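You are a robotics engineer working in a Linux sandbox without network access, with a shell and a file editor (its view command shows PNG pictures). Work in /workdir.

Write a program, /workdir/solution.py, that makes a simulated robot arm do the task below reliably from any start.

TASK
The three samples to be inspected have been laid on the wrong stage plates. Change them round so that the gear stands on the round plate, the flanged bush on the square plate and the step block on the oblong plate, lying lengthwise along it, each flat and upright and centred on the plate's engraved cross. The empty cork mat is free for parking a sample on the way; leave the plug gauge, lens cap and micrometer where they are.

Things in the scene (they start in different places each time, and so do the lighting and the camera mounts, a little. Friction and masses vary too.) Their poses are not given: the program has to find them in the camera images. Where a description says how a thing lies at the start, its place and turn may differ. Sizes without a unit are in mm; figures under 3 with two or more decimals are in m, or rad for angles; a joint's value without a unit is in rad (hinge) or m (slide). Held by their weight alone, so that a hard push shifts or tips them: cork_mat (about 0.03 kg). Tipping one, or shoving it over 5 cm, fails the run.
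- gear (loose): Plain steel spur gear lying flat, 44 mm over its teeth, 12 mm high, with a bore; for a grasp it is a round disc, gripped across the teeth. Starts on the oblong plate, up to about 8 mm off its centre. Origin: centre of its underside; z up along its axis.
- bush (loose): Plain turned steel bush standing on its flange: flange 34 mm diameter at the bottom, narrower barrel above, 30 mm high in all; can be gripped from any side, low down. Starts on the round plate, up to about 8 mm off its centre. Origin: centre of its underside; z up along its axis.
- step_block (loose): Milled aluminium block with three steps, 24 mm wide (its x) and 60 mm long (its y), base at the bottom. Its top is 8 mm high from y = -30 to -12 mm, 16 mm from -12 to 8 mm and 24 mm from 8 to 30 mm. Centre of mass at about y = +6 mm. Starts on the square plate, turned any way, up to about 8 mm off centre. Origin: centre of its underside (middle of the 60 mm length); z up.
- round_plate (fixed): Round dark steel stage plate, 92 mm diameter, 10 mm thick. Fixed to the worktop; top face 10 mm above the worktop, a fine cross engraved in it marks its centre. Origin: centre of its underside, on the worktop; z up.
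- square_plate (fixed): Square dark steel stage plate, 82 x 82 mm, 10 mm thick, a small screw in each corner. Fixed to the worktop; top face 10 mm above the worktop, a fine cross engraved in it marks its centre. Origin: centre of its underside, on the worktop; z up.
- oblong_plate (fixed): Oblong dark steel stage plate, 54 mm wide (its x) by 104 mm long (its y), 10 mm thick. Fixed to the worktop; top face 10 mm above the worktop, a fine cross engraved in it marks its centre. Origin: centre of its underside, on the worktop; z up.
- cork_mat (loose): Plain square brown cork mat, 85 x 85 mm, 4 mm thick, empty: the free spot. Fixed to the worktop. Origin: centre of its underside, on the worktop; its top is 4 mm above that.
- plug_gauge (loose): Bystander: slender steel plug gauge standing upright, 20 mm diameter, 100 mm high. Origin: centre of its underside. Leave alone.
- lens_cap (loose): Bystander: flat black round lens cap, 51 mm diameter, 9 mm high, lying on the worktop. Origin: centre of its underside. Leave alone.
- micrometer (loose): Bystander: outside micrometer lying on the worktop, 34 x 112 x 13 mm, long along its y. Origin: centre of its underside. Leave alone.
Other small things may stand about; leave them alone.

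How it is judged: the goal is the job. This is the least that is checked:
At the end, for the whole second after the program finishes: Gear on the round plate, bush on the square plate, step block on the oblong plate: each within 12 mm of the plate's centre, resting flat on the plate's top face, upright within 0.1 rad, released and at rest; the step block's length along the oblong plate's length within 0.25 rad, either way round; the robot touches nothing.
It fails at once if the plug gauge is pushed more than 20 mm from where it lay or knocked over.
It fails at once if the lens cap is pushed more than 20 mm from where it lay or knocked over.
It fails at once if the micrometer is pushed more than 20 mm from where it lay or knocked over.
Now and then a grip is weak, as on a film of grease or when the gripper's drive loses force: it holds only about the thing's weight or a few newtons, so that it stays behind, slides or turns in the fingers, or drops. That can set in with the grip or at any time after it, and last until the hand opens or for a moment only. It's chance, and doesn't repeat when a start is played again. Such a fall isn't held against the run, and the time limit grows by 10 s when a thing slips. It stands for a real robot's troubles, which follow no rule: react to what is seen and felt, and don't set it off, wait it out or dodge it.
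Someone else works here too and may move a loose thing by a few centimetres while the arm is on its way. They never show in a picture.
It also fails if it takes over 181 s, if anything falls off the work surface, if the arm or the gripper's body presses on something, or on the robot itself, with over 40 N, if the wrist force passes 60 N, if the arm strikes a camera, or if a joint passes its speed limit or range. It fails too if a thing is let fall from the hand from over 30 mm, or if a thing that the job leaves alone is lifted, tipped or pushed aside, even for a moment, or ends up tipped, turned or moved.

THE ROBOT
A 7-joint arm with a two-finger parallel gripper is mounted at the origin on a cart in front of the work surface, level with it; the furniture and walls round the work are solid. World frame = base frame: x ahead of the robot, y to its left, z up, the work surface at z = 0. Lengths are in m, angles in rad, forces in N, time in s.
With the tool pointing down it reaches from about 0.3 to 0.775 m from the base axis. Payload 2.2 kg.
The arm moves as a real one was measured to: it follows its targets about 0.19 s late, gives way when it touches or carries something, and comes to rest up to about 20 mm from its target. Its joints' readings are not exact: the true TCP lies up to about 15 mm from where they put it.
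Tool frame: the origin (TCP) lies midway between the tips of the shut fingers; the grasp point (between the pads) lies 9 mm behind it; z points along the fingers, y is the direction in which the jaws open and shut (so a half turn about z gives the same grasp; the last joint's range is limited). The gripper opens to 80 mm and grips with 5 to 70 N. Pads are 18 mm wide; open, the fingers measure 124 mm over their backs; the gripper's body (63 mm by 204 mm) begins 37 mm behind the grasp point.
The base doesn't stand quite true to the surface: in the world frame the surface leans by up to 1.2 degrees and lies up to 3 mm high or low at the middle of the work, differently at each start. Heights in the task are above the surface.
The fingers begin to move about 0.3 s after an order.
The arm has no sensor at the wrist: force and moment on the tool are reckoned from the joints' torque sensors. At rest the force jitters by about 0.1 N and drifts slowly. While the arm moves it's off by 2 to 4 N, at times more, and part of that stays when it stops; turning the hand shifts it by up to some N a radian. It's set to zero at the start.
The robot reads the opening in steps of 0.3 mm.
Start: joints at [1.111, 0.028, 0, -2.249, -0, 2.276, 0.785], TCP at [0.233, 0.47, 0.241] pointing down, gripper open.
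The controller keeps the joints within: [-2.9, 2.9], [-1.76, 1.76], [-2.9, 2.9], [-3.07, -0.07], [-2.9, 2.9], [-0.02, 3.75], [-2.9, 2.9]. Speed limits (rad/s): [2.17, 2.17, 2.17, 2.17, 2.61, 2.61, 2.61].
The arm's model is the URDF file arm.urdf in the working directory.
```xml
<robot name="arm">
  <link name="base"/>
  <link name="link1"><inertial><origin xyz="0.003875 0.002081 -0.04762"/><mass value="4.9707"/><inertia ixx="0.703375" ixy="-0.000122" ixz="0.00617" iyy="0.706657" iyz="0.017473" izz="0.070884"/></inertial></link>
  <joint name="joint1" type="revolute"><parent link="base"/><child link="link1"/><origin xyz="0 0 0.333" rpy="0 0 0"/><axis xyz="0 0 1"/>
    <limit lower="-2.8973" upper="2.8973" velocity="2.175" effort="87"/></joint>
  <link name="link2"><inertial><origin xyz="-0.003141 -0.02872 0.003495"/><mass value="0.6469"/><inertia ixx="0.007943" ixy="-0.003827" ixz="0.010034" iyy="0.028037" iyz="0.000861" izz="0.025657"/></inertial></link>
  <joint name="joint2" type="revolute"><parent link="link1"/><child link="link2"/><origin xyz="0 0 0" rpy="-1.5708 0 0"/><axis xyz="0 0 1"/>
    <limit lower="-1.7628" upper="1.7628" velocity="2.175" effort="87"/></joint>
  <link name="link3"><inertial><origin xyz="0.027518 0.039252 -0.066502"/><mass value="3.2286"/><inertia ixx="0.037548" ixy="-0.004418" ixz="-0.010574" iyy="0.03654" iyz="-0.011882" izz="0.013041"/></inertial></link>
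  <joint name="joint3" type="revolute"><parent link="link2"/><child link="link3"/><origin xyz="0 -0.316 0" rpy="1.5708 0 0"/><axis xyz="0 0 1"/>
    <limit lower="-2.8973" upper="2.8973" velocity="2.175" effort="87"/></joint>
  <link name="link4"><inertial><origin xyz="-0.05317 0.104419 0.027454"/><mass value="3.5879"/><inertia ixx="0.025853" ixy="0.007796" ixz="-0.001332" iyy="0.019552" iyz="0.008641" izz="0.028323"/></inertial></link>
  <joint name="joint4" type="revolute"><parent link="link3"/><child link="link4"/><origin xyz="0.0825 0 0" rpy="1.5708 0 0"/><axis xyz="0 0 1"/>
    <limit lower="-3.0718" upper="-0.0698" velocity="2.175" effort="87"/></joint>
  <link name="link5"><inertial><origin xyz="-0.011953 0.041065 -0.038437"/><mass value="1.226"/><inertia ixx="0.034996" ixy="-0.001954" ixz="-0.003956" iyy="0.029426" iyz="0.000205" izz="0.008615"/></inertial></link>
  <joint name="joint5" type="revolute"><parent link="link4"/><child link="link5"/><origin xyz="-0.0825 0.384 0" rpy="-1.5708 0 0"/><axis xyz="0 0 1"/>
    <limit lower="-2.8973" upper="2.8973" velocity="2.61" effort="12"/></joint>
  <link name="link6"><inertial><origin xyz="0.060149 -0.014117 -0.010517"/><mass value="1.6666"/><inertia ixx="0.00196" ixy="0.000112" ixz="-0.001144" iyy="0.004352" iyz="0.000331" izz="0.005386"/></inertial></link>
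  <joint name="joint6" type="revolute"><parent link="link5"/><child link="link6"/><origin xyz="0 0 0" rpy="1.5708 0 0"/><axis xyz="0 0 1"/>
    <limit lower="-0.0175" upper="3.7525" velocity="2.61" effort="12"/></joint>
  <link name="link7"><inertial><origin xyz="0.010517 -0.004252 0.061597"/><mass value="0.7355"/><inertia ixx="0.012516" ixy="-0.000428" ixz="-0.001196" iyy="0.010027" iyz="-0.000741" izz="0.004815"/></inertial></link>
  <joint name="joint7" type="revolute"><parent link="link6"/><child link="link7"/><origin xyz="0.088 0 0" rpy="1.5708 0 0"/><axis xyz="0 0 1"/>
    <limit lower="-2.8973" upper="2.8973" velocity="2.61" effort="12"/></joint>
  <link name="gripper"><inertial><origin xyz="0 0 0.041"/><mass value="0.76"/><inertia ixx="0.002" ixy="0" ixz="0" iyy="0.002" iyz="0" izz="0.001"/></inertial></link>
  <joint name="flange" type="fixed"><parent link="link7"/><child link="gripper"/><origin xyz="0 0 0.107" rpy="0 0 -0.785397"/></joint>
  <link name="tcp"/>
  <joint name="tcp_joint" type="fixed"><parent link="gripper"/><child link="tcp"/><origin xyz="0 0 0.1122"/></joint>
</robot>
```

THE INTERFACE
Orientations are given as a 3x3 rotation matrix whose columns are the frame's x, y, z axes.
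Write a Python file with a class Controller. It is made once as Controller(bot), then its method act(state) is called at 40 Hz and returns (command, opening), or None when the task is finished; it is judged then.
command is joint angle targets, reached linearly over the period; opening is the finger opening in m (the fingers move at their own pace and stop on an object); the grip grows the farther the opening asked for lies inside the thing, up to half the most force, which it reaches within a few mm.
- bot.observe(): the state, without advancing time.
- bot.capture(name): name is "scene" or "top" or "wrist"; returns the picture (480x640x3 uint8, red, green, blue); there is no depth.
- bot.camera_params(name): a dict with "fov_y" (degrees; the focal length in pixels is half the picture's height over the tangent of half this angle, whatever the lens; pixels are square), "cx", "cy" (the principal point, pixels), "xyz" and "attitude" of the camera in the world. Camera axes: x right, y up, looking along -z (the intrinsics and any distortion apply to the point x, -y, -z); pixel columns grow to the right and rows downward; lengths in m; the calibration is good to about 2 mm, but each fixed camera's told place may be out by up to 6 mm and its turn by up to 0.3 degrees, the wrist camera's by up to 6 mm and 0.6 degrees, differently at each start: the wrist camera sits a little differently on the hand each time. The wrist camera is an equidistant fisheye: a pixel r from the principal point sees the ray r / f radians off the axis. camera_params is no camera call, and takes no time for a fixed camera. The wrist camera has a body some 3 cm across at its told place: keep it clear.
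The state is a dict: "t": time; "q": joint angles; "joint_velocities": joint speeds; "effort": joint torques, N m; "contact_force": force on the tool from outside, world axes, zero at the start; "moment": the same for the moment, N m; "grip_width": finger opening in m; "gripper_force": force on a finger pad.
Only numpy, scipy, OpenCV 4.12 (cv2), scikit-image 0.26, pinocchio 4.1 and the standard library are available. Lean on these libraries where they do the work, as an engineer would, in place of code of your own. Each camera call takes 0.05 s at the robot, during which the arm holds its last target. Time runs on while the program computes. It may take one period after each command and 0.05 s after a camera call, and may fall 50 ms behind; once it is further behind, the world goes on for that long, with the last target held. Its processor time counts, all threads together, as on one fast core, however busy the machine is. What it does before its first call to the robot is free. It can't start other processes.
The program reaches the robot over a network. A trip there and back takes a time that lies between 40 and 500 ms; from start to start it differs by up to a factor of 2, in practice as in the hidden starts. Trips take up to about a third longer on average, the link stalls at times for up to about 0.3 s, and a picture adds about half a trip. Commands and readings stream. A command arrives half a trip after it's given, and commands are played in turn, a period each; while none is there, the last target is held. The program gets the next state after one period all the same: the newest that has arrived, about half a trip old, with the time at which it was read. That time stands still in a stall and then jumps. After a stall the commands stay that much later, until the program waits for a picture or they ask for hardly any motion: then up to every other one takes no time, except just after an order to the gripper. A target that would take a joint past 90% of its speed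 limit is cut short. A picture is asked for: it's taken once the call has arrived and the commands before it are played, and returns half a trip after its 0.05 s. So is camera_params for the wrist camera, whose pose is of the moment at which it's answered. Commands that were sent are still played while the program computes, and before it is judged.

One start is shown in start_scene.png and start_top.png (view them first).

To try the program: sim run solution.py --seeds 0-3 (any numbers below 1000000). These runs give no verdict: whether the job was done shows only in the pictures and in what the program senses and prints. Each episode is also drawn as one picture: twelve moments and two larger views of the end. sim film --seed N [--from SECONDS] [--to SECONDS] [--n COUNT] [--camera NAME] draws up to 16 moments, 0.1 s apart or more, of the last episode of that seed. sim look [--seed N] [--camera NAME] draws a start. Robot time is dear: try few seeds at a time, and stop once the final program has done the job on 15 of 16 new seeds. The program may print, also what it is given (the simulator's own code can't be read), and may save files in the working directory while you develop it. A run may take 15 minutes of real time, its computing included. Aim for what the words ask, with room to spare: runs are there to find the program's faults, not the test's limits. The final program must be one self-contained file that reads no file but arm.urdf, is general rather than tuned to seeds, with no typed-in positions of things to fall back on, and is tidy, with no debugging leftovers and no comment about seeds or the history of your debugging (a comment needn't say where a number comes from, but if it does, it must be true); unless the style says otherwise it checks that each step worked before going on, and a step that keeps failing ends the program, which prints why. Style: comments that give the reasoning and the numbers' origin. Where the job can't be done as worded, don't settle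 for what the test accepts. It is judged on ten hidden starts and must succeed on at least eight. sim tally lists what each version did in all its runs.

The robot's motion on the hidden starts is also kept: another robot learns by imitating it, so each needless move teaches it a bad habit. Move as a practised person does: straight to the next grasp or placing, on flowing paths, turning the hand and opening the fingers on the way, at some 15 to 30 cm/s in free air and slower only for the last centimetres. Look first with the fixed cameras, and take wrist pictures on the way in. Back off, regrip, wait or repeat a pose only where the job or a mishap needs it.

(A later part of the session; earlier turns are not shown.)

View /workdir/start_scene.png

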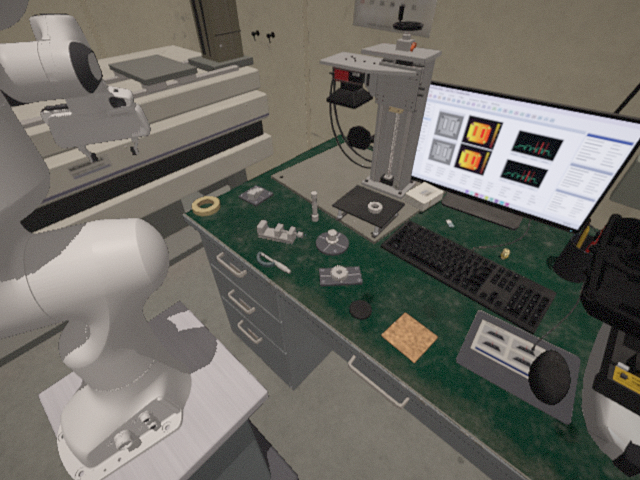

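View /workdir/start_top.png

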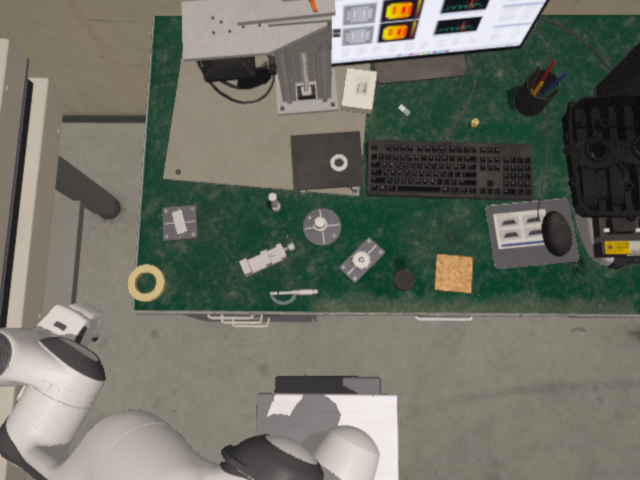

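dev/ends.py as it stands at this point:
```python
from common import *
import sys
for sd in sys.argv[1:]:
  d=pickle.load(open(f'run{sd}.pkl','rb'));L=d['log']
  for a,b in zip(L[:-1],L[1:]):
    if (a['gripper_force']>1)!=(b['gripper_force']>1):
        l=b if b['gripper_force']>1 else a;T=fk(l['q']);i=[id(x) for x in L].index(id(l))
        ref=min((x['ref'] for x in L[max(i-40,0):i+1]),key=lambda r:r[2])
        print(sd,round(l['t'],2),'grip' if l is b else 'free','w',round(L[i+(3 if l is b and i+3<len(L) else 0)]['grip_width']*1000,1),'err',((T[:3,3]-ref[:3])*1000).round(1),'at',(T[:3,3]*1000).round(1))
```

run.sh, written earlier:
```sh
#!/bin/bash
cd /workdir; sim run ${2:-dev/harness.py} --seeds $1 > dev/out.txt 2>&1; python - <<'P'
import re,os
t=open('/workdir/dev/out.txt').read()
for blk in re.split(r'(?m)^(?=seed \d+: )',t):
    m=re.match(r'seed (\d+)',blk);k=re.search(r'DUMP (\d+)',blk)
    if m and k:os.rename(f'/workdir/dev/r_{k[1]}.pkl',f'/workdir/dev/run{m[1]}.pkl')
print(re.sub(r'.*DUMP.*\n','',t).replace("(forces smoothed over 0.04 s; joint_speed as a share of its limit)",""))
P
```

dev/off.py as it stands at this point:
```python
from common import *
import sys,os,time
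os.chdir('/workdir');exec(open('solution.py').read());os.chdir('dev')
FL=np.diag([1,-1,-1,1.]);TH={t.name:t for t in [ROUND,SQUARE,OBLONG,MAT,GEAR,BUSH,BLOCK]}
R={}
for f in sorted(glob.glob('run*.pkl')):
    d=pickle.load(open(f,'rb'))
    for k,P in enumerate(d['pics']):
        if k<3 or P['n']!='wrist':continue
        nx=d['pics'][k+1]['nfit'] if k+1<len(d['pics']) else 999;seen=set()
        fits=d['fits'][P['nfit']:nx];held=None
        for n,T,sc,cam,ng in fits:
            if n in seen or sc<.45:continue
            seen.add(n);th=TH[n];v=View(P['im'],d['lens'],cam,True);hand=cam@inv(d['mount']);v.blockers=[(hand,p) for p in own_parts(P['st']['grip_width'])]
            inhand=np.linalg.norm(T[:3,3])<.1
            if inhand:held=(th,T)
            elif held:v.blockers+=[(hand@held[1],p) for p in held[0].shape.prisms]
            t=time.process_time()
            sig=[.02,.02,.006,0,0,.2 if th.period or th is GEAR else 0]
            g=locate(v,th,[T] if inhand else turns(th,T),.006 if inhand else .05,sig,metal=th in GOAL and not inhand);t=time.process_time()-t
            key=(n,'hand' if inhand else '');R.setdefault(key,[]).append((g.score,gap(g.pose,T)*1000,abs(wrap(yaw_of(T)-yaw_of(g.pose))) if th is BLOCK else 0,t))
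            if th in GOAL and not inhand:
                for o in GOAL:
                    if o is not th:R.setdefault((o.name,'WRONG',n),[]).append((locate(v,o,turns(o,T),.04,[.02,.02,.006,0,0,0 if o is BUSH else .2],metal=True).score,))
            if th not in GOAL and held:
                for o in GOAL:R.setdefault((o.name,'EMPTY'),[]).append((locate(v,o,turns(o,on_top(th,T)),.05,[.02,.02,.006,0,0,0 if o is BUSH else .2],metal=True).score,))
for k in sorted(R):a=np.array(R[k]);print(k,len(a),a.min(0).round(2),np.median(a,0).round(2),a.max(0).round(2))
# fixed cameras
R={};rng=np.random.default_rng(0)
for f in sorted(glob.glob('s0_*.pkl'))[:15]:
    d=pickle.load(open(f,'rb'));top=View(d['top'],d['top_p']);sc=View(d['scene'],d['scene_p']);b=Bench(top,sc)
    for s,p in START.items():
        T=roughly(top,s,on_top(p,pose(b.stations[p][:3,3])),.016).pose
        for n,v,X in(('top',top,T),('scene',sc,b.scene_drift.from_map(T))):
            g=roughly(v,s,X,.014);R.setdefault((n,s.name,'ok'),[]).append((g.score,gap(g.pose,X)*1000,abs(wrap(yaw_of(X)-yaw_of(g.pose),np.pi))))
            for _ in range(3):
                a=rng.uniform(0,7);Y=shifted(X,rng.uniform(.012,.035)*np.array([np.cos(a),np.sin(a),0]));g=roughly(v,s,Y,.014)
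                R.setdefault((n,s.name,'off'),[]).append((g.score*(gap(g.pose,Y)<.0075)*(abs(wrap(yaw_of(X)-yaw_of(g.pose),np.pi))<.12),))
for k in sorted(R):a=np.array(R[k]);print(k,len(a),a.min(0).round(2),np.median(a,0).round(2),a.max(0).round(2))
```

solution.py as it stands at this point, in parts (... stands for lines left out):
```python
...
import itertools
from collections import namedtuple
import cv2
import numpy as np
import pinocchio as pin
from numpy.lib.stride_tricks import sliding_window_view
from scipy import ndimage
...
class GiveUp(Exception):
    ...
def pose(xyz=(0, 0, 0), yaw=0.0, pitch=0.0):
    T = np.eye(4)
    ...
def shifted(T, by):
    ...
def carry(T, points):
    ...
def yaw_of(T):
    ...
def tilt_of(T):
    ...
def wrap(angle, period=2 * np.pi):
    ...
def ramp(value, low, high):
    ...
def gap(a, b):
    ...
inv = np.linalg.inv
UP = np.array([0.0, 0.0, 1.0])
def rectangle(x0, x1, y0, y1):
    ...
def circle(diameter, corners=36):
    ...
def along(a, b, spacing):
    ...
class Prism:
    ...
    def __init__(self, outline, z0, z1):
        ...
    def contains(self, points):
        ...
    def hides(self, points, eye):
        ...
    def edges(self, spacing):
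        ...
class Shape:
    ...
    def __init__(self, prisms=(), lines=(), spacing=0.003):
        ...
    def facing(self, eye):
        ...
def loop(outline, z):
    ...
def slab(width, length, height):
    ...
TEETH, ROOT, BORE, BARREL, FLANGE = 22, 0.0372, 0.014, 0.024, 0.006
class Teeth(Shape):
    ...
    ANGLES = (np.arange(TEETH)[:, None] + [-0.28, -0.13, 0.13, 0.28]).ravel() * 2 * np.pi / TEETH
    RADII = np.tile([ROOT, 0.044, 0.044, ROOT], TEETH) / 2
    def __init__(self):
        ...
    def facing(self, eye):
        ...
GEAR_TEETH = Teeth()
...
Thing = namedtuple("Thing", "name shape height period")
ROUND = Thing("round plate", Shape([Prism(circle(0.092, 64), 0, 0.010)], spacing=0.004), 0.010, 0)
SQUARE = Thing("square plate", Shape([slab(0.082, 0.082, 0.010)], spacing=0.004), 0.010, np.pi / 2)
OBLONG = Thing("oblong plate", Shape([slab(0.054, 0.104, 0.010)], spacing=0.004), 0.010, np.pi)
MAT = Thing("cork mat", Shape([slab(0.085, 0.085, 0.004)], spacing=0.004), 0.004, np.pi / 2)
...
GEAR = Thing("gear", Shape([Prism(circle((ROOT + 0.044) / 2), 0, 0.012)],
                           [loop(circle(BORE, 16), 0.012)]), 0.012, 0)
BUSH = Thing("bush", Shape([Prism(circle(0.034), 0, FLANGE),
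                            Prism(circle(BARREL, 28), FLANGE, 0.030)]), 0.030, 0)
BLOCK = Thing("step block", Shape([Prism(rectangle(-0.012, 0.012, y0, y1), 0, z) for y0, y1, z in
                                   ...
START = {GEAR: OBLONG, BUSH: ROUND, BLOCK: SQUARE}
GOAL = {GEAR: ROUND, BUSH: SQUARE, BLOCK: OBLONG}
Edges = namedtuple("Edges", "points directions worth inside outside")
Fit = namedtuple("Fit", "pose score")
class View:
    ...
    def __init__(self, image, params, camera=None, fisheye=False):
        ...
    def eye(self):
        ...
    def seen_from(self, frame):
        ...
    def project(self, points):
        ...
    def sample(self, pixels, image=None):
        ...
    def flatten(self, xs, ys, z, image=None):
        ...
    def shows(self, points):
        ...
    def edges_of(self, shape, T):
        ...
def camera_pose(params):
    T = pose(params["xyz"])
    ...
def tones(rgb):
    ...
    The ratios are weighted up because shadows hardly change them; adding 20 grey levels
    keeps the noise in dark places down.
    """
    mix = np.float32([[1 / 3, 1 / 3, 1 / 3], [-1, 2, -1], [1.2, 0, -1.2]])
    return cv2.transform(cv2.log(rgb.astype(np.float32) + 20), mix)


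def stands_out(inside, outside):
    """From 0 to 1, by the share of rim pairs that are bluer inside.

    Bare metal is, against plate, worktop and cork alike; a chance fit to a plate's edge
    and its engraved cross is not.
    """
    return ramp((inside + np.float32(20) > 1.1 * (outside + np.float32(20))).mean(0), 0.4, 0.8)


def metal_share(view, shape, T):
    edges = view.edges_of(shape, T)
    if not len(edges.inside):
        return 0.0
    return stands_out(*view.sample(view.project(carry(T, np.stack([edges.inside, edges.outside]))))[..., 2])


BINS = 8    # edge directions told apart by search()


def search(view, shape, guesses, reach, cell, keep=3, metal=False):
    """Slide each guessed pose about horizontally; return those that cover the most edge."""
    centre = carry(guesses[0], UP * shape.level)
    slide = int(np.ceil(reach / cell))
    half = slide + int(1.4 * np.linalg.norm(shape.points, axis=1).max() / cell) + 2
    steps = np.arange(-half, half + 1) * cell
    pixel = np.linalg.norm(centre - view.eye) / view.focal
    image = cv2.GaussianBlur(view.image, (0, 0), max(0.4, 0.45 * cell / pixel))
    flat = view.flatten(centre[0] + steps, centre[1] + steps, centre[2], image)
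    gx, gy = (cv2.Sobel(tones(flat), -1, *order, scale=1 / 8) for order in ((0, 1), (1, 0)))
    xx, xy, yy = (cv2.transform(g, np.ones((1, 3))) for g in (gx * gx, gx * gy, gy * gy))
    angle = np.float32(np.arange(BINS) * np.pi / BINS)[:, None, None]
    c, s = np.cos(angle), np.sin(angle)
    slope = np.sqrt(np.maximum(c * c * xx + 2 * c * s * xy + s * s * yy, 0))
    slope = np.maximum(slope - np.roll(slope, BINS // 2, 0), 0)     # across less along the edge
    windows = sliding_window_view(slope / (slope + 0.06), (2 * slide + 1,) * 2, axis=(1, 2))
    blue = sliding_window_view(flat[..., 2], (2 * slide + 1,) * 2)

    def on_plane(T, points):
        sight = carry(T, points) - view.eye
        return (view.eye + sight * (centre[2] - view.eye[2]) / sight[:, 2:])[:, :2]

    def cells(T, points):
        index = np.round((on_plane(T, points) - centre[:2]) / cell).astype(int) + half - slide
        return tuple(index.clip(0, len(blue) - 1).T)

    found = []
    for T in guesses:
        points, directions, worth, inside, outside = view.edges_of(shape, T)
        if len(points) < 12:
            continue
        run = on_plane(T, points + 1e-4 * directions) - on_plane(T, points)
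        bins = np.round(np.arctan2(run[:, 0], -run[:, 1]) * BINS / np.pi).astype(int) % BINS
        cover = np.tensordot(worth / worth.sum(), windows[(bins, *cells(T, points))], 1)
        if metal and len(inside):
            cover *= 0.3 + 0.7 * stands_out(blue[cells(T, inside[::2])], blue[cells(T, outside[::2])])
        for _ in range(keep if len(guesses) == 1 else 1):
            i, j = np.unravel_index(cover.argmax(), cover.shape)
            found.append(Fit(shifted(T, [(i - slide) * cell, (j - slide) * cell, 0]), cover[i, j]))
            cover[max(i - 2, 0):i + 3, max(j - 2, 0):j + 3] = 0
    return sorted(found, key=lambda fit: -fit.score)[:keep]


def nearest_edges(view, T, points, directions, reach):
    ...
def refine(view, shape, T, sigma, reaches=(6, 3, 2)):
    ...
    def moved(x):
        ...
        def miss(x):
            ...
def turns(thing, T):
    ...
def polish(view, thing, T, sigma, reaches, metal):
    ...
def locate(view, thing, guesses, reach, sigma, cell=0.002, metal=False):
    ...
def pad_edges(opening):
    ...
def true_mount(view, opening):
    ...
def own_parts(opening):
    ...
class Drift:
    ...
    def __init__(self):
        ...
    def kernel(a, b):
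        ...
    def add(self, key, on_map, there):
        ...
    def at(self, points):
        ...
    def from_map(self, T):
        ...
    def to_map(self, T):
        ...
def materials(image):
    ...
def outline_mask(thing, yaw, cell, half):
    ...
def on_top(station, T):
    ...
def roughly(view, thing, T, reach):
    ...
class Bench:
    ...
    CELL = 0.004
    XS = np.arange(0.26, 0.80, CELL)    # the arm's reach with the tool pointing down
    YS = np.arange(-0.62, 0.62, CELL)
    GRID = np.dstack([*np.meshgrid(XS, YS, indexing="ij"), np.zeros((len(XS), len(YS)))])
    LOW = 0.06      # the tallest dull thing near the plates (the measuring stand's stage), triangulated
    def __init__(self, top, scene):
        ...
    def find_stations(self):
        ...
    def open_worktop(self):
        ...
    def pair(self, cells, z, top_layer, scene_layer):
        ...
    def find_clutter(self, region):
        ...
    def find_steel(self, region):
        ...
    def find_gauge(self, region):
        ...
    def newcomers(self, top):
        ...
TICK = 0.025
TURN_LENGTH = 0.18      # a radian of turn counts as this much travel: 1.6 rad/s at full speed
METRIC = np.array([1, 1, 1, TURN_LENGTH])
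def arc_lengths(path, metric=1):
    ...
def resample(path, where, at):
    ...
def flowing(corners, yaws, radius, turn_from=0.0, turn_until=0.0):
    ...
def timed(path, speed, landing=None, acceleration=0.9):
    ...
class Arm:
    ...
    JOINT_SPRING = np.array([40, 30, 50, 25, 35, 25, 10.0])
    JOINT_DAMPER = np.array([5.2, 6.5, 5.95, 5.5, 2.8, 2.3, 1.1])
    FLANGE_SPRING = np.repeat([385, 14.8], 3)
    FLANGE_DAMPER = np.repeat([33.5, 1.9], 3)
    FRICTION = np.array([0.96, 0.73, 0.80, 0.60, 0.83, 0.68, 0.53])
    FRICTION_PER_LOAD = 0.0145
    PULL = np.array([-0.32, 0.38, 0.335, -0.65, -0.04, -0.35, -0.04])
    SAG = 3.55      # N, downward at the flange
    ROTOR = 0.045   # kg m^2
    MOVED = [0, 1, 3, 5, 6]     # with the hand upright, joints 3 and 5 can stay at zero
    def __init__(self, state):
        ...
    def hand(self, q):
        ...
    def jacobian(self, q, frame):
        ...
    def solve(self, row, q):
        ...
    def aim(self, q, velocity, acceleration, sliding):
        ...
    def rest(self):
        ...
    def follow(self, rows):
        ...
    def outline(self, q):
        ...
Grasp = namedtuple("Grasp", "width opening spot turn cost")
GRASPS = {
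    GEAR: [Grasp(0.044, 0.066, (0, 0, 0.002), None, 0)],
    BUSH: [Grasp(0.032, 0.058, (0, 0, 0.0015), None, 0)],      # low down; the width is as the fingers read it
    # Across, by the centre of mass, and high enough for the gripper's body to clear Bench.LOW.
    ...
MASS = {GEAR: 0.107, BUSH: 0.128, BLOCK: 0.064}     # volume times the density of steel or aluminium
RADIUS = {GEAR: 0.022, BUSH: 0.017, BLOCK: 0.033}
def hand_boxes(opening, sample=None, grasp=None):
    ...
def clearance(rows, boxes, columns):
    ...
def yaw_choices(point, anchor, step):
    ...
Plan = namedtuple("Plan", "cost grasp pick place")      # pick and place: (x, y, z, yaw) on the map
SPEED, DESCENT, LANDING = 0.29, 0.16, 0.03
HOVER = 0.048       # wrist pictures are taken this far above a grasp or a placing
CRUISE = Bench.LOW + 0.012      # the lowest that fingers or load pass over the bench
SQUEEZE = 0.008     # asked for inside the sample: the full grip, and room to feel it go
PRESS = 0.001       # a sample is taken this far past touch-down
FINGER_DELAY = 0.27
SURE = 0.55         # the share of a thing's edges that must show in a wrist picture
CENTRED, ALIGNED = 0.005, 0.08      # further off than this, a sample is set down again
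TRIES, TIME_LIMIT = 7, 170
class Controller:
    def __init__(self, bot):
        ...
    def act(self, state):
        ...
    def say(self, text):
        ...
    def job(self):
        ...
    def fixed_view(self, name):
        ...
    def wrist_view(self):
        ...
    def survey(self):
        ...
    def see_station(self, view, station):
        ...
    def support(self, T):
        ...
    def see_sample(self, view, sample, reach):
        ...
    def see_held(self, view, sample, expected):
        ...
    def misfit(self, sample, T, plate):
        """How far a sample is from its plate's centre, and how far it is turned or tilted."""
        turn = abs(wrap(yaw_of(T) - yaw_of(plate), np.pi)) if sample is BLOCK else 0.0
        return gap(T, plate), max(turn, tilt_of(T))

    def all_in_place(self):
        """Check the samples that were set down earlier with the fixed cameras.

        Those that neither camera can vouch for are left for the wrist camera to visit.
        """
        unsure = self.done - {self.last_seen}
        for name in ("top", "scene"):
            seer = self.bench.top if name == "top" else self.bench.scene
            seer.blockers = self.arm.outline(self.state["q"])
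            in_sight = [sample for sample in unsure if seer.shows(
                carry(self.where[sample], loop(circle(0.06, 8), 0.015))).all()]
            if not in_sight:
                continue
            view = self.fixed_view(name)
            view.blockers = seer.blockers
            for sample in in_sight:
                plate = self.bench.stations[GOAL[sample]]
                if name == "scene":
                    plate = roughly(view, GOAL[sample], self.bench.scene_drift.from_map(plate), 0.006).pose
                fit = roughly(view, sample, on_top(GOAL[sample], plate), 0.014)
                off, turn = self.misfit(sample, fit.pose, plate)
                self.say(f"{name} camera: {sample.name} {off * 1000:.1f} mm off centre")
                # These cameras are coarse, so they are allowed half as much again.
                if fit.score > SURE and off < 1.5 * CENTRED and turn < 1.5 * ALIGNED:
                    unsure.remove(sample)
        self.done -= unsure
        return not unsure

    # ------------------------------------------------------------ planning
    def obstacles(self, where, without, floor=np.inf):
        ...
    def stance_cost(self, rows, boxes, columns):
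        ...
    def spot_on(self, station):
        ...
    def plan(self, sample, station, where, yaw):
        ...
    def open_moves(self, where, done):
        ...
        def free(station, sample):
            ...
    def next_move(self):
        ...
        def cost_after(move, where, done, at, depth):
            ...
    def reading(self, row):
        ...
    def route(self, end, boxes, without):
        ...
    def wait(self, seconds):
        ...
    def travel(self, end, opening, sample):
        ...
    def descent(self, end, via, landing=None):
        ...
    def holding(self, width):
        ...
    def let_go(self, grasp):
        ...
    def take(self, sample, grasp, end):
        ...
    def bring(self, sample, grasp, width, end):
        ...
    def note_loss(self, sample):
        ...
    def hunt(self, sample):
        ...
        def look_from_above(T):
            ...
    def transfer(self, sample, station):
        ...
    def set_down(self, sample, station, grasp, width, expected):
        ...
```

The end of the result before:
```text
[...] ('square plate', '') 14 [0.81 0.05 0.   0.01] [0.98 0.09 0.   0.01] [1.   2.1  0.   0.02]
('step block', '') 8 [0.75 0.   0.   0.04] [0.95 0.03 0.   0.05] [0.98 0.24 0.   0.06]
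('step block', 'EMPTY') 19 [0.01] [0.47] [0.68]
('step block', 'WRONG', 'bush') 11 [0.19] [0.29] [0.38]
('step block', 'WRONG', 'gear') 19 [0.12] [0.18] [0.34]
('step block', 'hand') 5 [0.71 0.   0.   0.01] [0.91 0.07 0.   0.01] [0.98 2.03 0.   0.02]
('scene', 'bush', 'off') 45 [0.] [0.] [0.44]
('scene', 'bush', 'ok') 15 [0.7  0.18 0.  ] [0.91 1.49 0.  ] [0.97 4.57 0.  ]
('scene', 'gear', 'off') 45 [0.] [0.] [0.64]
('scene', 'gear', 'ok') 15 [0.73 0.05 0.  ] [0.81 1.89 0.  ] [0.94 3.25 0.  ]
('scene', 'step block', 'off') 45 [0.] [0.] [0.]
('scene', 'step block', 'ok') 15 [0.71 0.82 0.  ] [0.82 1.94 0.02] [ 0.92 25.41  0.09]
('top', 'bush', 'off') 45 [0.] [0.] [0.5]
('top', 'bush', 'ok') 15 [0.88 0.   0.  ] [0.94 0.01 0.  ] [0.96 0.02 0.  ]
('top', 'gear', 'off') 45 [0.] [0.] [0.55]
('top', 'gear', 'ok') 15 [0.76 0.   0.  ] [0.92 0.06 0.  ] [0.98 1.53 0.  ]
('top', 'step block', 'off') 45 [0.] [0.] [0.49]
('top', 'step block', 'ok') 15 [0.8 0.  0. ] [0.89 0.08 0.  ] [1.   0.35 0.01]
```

```bash
cd /workdir/dev; python - <<'E'
s=open('off.py').read()
s=s.replace("R={}\nfor f in sorted(glob.glob('run","""IM=[]
def dr(v,o,g,t):
    im=v.image.copy();e=v.edges_of(o.shape,g.pose)
    for pts,c in((e.points,(255,0,0)),(e.inside,(0,0,255)),(e.outside,(255,255,0))):
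        for u in v.project(carry(g.pose,pts)):cv2.circle(im,tuple(np.int32(u)),1,c,-1)
    cv2.putText(im,f'{t} {g.score:.2f}',(130,120),0,.7,(255,0,255),2);IM.append(im[100:460,120:520])
R={}
for f in sorted(glob.glob('run""",1)
s=s.replace("            if th in GOAL and not inhand:\n","            if th in GOAL and not inhand:\n                if g.score<.7:dr(v,th,g,'low')\n")
s=s.replace("for o in GOAL:R.setdefault((o.name,'EMPTY'),[]).append((locate(v,o,turns(o,on_top(th,T)),.05,[.02,.02,.006,0,0,0 if o is BUSH else .2],metal=True).score,))","""for o in GOAL:
                    g=locate(v,o,turns(o,on_top(th,T)),.05,[.02,.02,.006,0,0,0 if o is BUSH else .2],metal=True);R.setdefault((o.name,'EMPTY'),[]).append((g.score,))
                    if g.score>.5:dr(v,o,g,'false')""")
s=s.replace("# fixed cameras","if IM:montage(IM[:15],5,'m.png')\nif len(sys.argv)>1:sys.exit()")
open('off.py','w').write(s)
E
OMP_NUM_THREADS=1 python off.py x >/dev/null
```

View /workdir/dev/m.png

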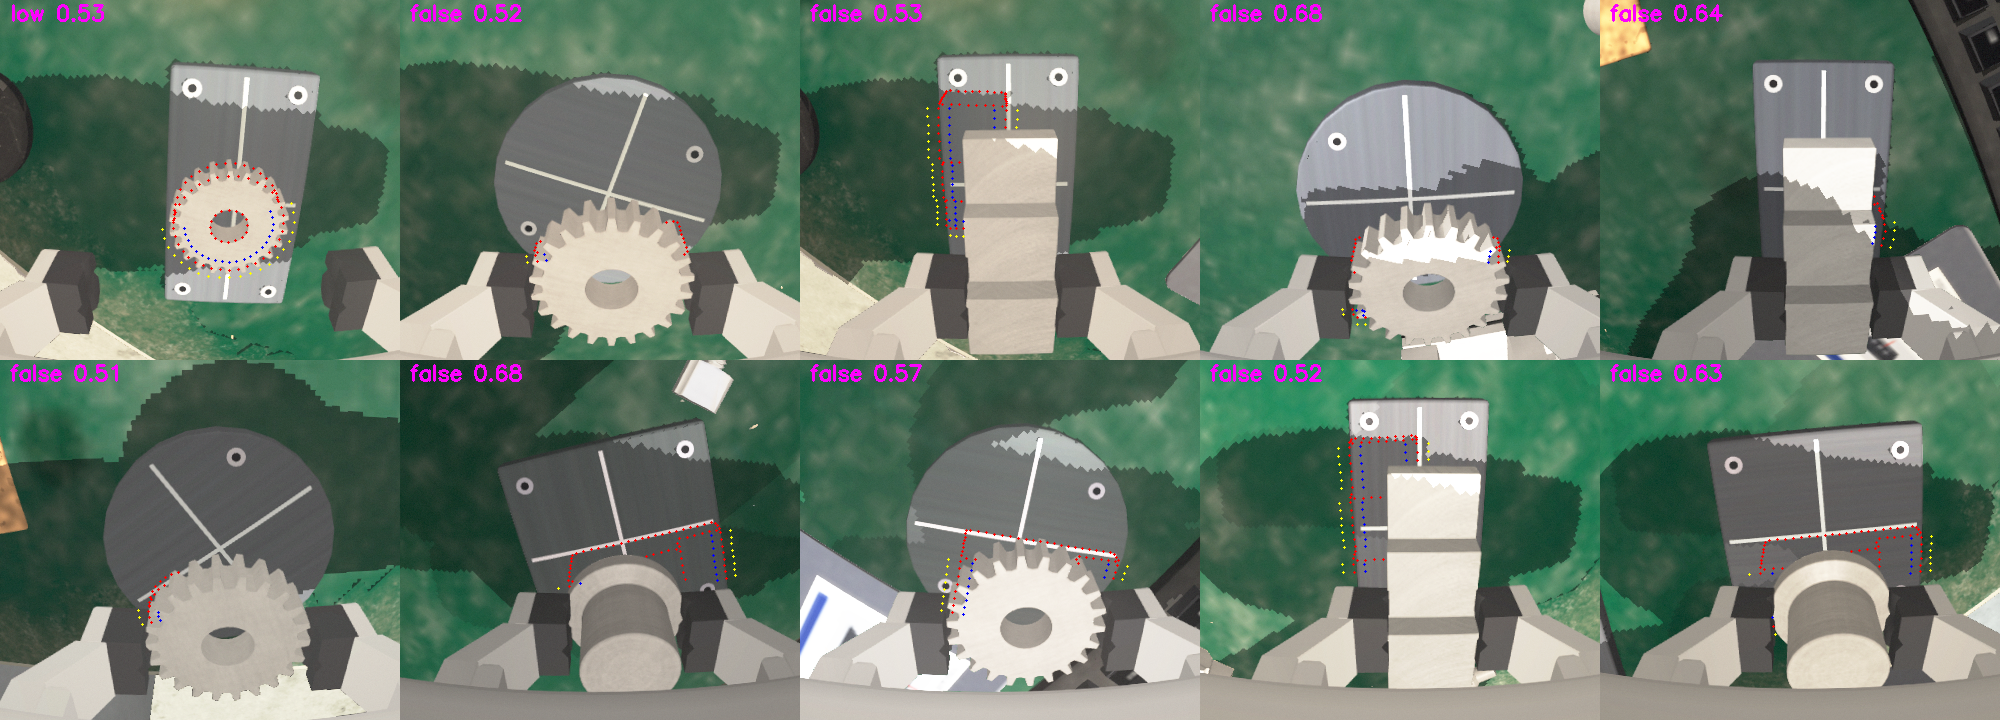

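```bash
cd /workdir; python - <<'E'
s=open('solution.py').read()
def rep(a,b,n=1):
    global s
    assert s.count(a)>=1,a
    s=s.replace(a,b)
a=s.index("def stands_out");b=s.index("BINS = 8")
s=s[:a]+'''def stands_out(inside, outside):
    """A weight from 0.3 to 1, by the share of rim pairs whose inside looks more like bare metal.

    Metal has more blue in it than plate, worktop or cork, and even in shade it is redder than
    a lit plate.  A chance fit to a plate's edge and its engraved cross shows neither.
    """
    red, blue = ((inside[..., k] + np.float32(20)) / (outside[..., k] + np.float32(20)) for k in (0, 2))
    return 0.3 + 0.7 * ramp(((blue > 1.1) | (red > 1.06 * blue)).mean(0), 0.45, 0.85)


def metal_share(view, shape, T):
    """stands_out() for one pose; nothing is believed of a thing that is mostly hidden."""
    edges = view.edges_of(shape, T)
    if not len(edges.inside) or view.shows(carry(T, shape.points)).mean() < 0.5:
        return 0.0
    return stands_out(*view.sample(view.project(carry(T, np.stack([edges.inside, edges.outside])))))


'''+s[b:]
rep("    blue = sliding_window_view(flat[..., 2], (2 * slide + 1,) * 2)","    colours = np.moveaxis(sliding_window_view(flat, (2 * slide + 1,) * 2, axis=(0, 1)), 2, -1)")
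rep("len(blue) - 1","len(colours) - 1")
rep("cover *= 0.3 + 0.7 * stands_out(blue[cells(T, inside[::2])], blue[cells(T, outside[::2])])","cover *= stands_out(colours[cells(T, inside[::2])], colours[cells(T, outside[::2])])")
rep("        unsure = self.done - {self.last_seen}\n","        unsure, suspect = self.done - {self.last_seen}, set()\n")
rep('''                    unsure.remove(sample)
        self.done -= unsure
        return not unsure''','''                    unsure.remove(sample)
                else:
                    suspect.add(sample)
        self.done -= unsure & suspect
        return len(self.done) == len(GOAL)''')
rep("Those that neither camera can vouch for are left for the wrist camera to visit.","One that looks wrong is left for the wrist camera to visit.  One that the arm hides\n        from both cameras rests on the checks made as it was set down.")
open('solution.py','w').write(s)
E
cd dev; OMP_NUM_THREADS=1 python off.py; cat > h_len.py <<'E'
exec(open('/workdir/dev/harness.py').read())
GRASPS[BLOCK]=[GRASPS[BLOCK][1]]
E
./run.sh 6-7 dev/h_len.py; python ends.py 6 7
```

```text
('bush', '') 11 [0.78 0.01 0.   0.01] [0.93 0.11 0.   0.01] [1.   0.3  0.   0.02]
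('bush', 'EMPTY') 19 [0.] [0.07] [0.4]
('bush', 'WRONG', 'gear') 19 [0.12] [0.18] [0.28]
('bush', 'WRONG', 'step block') 8 [0.19] [0.23] [0.3]
('bush', 'hand') 8 [0.67 0.08 0.   0.01] [0.95 0.18 0.   0.01] [0.99 0.41 0.   0.02]
('cork mat', '') 9 [0.9  0.05 0.   0.01] [0.95 0.13 0.   0.01] [0.99 0.4  0.   0.02]
('gear', '') 19 [0.77 0.1  0.   0.01] [0.87 0.62 0.   0.01] [1.   0.86 0.   0.03]
('gear', 'EMPTY') 19 [0.] [0.08] [0.25]
('gear', 'WRONG', 'bush') 11 [0.1] [0.17] [0.26]
('gear', 'WRONG', 'step block') 8 [0.14] [0.21] [0.29]
('gear', 'hand') 6 [0.78 0.05 0.   0.01] [0.92 0.09 0.   0.01] [0.98 0.28 0.   0.03]
('oblong plate', '') 11 [0.76 0.03 0.   0.02] [0.97 0.07 0.   0.02] [1.   0.15 0.   0.02]
('round plate', '') 17 [0.77 0.01 0.   0.01] [0.94 0.24 0.   0.01] [1.   0.4  0.   0.01]
('square plate', '') 14 [0.81 0.05 0.   0.01] [0.98 0.09 0.   0.01] [1.   2.1  0.   0.02]
('step block', '') 8 [0.75 0.   0.   0.05] [0.95 0.03 0.   0.05] [0.98 0.24 0.   0.06]
('step block', 'EMPTY') 19 [0.] [0.29] [0.68]
('step block', 'WRONG', 'bush') 11 [0.2] [0.28] [0.54]
('step block', 'WRONG', 'gear') 19 [0.16] [0.2] [0.35]
('step block', 'hand') 5 [0.71 0.   0.   0.01] [0.91 0.07 0.   0.01] [0.98 2.03 0.   0.02]
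('scene', 'bush', 'off') 45 [0.] [0.] [0.4]
('scene', 'bush', 'ok') 15 [0.83 0.18 0.  ] [0.93 1.43 0.  ] [0.97 4.66 0.  ]
('scene', 'gear', 'off') 45 [0.] [0.] [0.64]
('scene', 'gear', 'ok') 15 [0.73 0.05 0.  ] [0.83 1.89 0.  ] [0.94 3.71 0.  ]
('scene', 'step block', 'off') 45 [0.] [0.] [0.]
('scene', 'step block', 'ok') 15 [0.71 0.82 0.  ] [0.82 1.96 0.02] [ 0.92 25.41  0.09]
('top', 'bush', 'off') 45 [0.] [0.] [0.47]
('top', 'bush', 'ok') 15 [0.88 0.   0.  ] [0.94 0.01 0.  ] [0.96 0.05 0.  ]
('top', 'gear', 'off') 45 [0.] [0.] [0.53]
('top', 'gear', 'ok') 15 [0.75 0.   0.  ] [0.92 0.06 0.  ] [0.97 1.97 0.  ]
('top', 'step block', 'off') 45 [0.] [0.] [0.49]
('top', 'step block', 'ok') 15 [0.8 0.  0. ] [0.89 0.1  0.  ] [1.   0.35 0.01]
seed 6: ran (34.57 s, 0.52 s of it while the program computed)
  peaks : {'wrist_N': 5.09, 'joint_speed': 0.59}
  printed:
      9.7 s  bush set down on the cork mat
     17.3 s  gear set down on the round plate
     24.9 s  step block set down on the oblong plate
     31.3 s  bush set down on the square plate
     32.5 s  wrist camera: bush 1.2 mm off centre
     33.0 s  top camera: gear 2.0 mm off centre
     33.0 s  top camera: step block 2.4 mm off centre
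     33.0 s  all three samples are in place
seed 7: ran (36.64 s, 0.73 s of it while the program computed)
  peaks : {'wrist_N': 9.06, 'joint_speed': 0.61}
  printed:
      8.9 s  bush set down on the cork mat
     17.8 s  gear set down on the round plate
     25.4 s  step block set down on the oblong plate
     33.7 s  bush set down on the square plate
     34.8 s  wrist camera: bush 0.4 mm off centre
     35.1 s  top camera: step block 1.6 mm off centre
     35.1 s  top camera: gear 1.7 mm off centre
     35.1 s  all three samples are in place
seed 6 drawn, picture: /workdir/pics/film_44_6.png
seed 7 drawn, picture: /workdir/pics/film_44_7.png
2 run

6 5.4 grip w 31.7 err [0.2 0.3 0.1] at [456.5 309.7  22.4]
6 10.04 free w 32.9 err [ 0.6 -0.   1.3] at [ 518.8 -130.7   13.9]
6 12.73 grip w 42.8 err [ 0.3 -0.1  0.3] at [ 489.3 -251.7   20.9]
6 17.7 free w 43.4 err [0.8 0.4 2.6] at [446.4 307.5  23.8]
6 21.19 grip w 59.5 err [ 1.4 -0.2  2. ] at [495.8  12.   22.3]
6 25.21 free w 59.5 err [ 0.2 -0.1  1.6] at [ 487.4 -254.8   22.4]
6 28.09 grip w 31.7 err [-0.  -0.1 -0. ] at [ 518.7 -131.5   13.9]
6 31.62 free w 32.9 err [0.7 0.5 1.4] at [498.5   6.8  20.5]
7 5.19 grip w 31.1 err [0.1 0.2 0.2] at [593.3 352.5  28.6]
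7 9.12 free w 32.3 err [ 0.2 -0.3  0.8] at [493.9  34.7  14.3]
7 12.63 grip w 42.8 err [-0.5  0.4 -0.1] at [ 544.1 -336.1   16.6]
7 18.04 free w 43.1 err [0.4 1.  2.8] at [585.  350.8  29. ]
7 22.07 grip w 59.5 err [0. 0. 0.] at [ 518.1 -105.8   18.2]
7 25.62 free w 59.5 err [ 0.2 -0.5  1.7] at [ 541.7 -338.1   19.3]
7 29.27 grip w 31.4 err [-0.9 -0.2 -0.4] at [493.3  35.6  13.7]
7 33.92 free w 29.9 err [ 2.  -0.5  7. ] at [ 514.4 -107.    25. ]
```

```bash
cd /workdir/dev; python show.py 7; cat > h_drop.py <<'E'
exec(open('/workdir/dev/harness.py').read())
H=Controller
class Controller(H):
    n=0;fired=0;left=0
    def hook(s,st,r):
        if not hasattr(s,'rng'):
            s.rng=np.random.default_rng(int(s.bench.top.eye[0]*1e6));s.when=s.rng.integers(22,45);s.did=set()
        s.n=s.n+1 if s.arm.load else 0
        if s.n==s.when and s.arm.load not in s.did:
            s.did.add(s.arm.load);s.left=5;s.when=s.rng.integers(22,45);print('INJECT',st['t'])
        if s.left:
            s.left-=1;return r[0],r[1]+.012
        return r
E
./run.sh 8-9 dev/h_drop.py
```

View /workdir/dev/m.png

View /workdir/dev/m2.png

```text
3 wrist 4.0 err [0.3 0.3 0.1] -0.0 0.001  | round plate 0.93 [584.8 350.6  15.1] tilt 0.03 | bush 0.67 [593.1 352.4  27.1] tilt 0.00 | bush 0.96 [593.3 352.3  27. ] tilt 0.04
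4 wrist 7.6 err [-0.1 -0.1  0.1] -0.001 0.001  | bush 0.94 [-0.2  0.2 -1.7] tilt 0.04 | cork mat 0.96 [493.8  44.8   8.1] tilt 0.03
seed 8: ran (67.49 s, 1.41 s of it while the program computed)
  peaks : {'wrist_N': 30.94, 'joint_speed': 0.62}
  printed:
    INJECT 7.7833
      8.6 s  the step block slipped out of the fingers
    INJECT 13.1083
     14.2 s  the bush slipped out of the fingers
     19.1 s  bush set down on the square plate
     22.9 s  the gear slipped out of the fingers
    INJECT 26.5083
     28.0 s  the gear slipped out of the fingers
     29.1 s  looking for the gear
     36.3 s  gear set down on the round plate
     38.6 s  looking for the step block
     43.2 s  bad grasp of the step block: 25.4 mm wide, 14 N, hand 50.4 mm high
     48.7 s  bad grasp of the step block: 23.6 mm wide, 16 N, hand 5.6 mm high
     55.7 s  step block set down on the oblong plate
     60.9 s  step block set down on the oblong plate
     65.9 s  step block set down on the oblong plate
     65.9 s  giving up: the step block isn't in place after 7 tries
seed 9: ran (52.31 s, 1.39 s of it while the program computed)
  peaks : {'wrist_N': 3.57, 'joint_speed': 0.54}
  printed:
      6.1 s  the gear slipped out of the fingers
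    INJECT 9.9083
     10.8 s  the gear slipped out of the fingers
    INJECT 15.175
     16.0 s  the step block slipped out of the fingers
    INJECT 21.4833
     22.6 s  the bush slipped out of the fingers
     27.4 s  bush set down on the square plate
     29.7 s  looking for the step block
     40.2 s  looking for the gear
     50.8 s  giving up: the gear isn't standing anywhere in sight
seed 8 drawn, picture: /workdir/pics/film_46_8.png
seed 9 drawn, picture: /workdir/pics/film_46_9.png
2 run

Traceback (most recent call last):
  File "/workdir/dev/show.py", line 13, in <module>
    vw=View(im,d['lens'],cam,True);sh=GEAR_FACE if n=='gear' else TH[n].shape
                                      ^^^^^^^^^
NameError: name 'GEAR_FACE' is not defined
```

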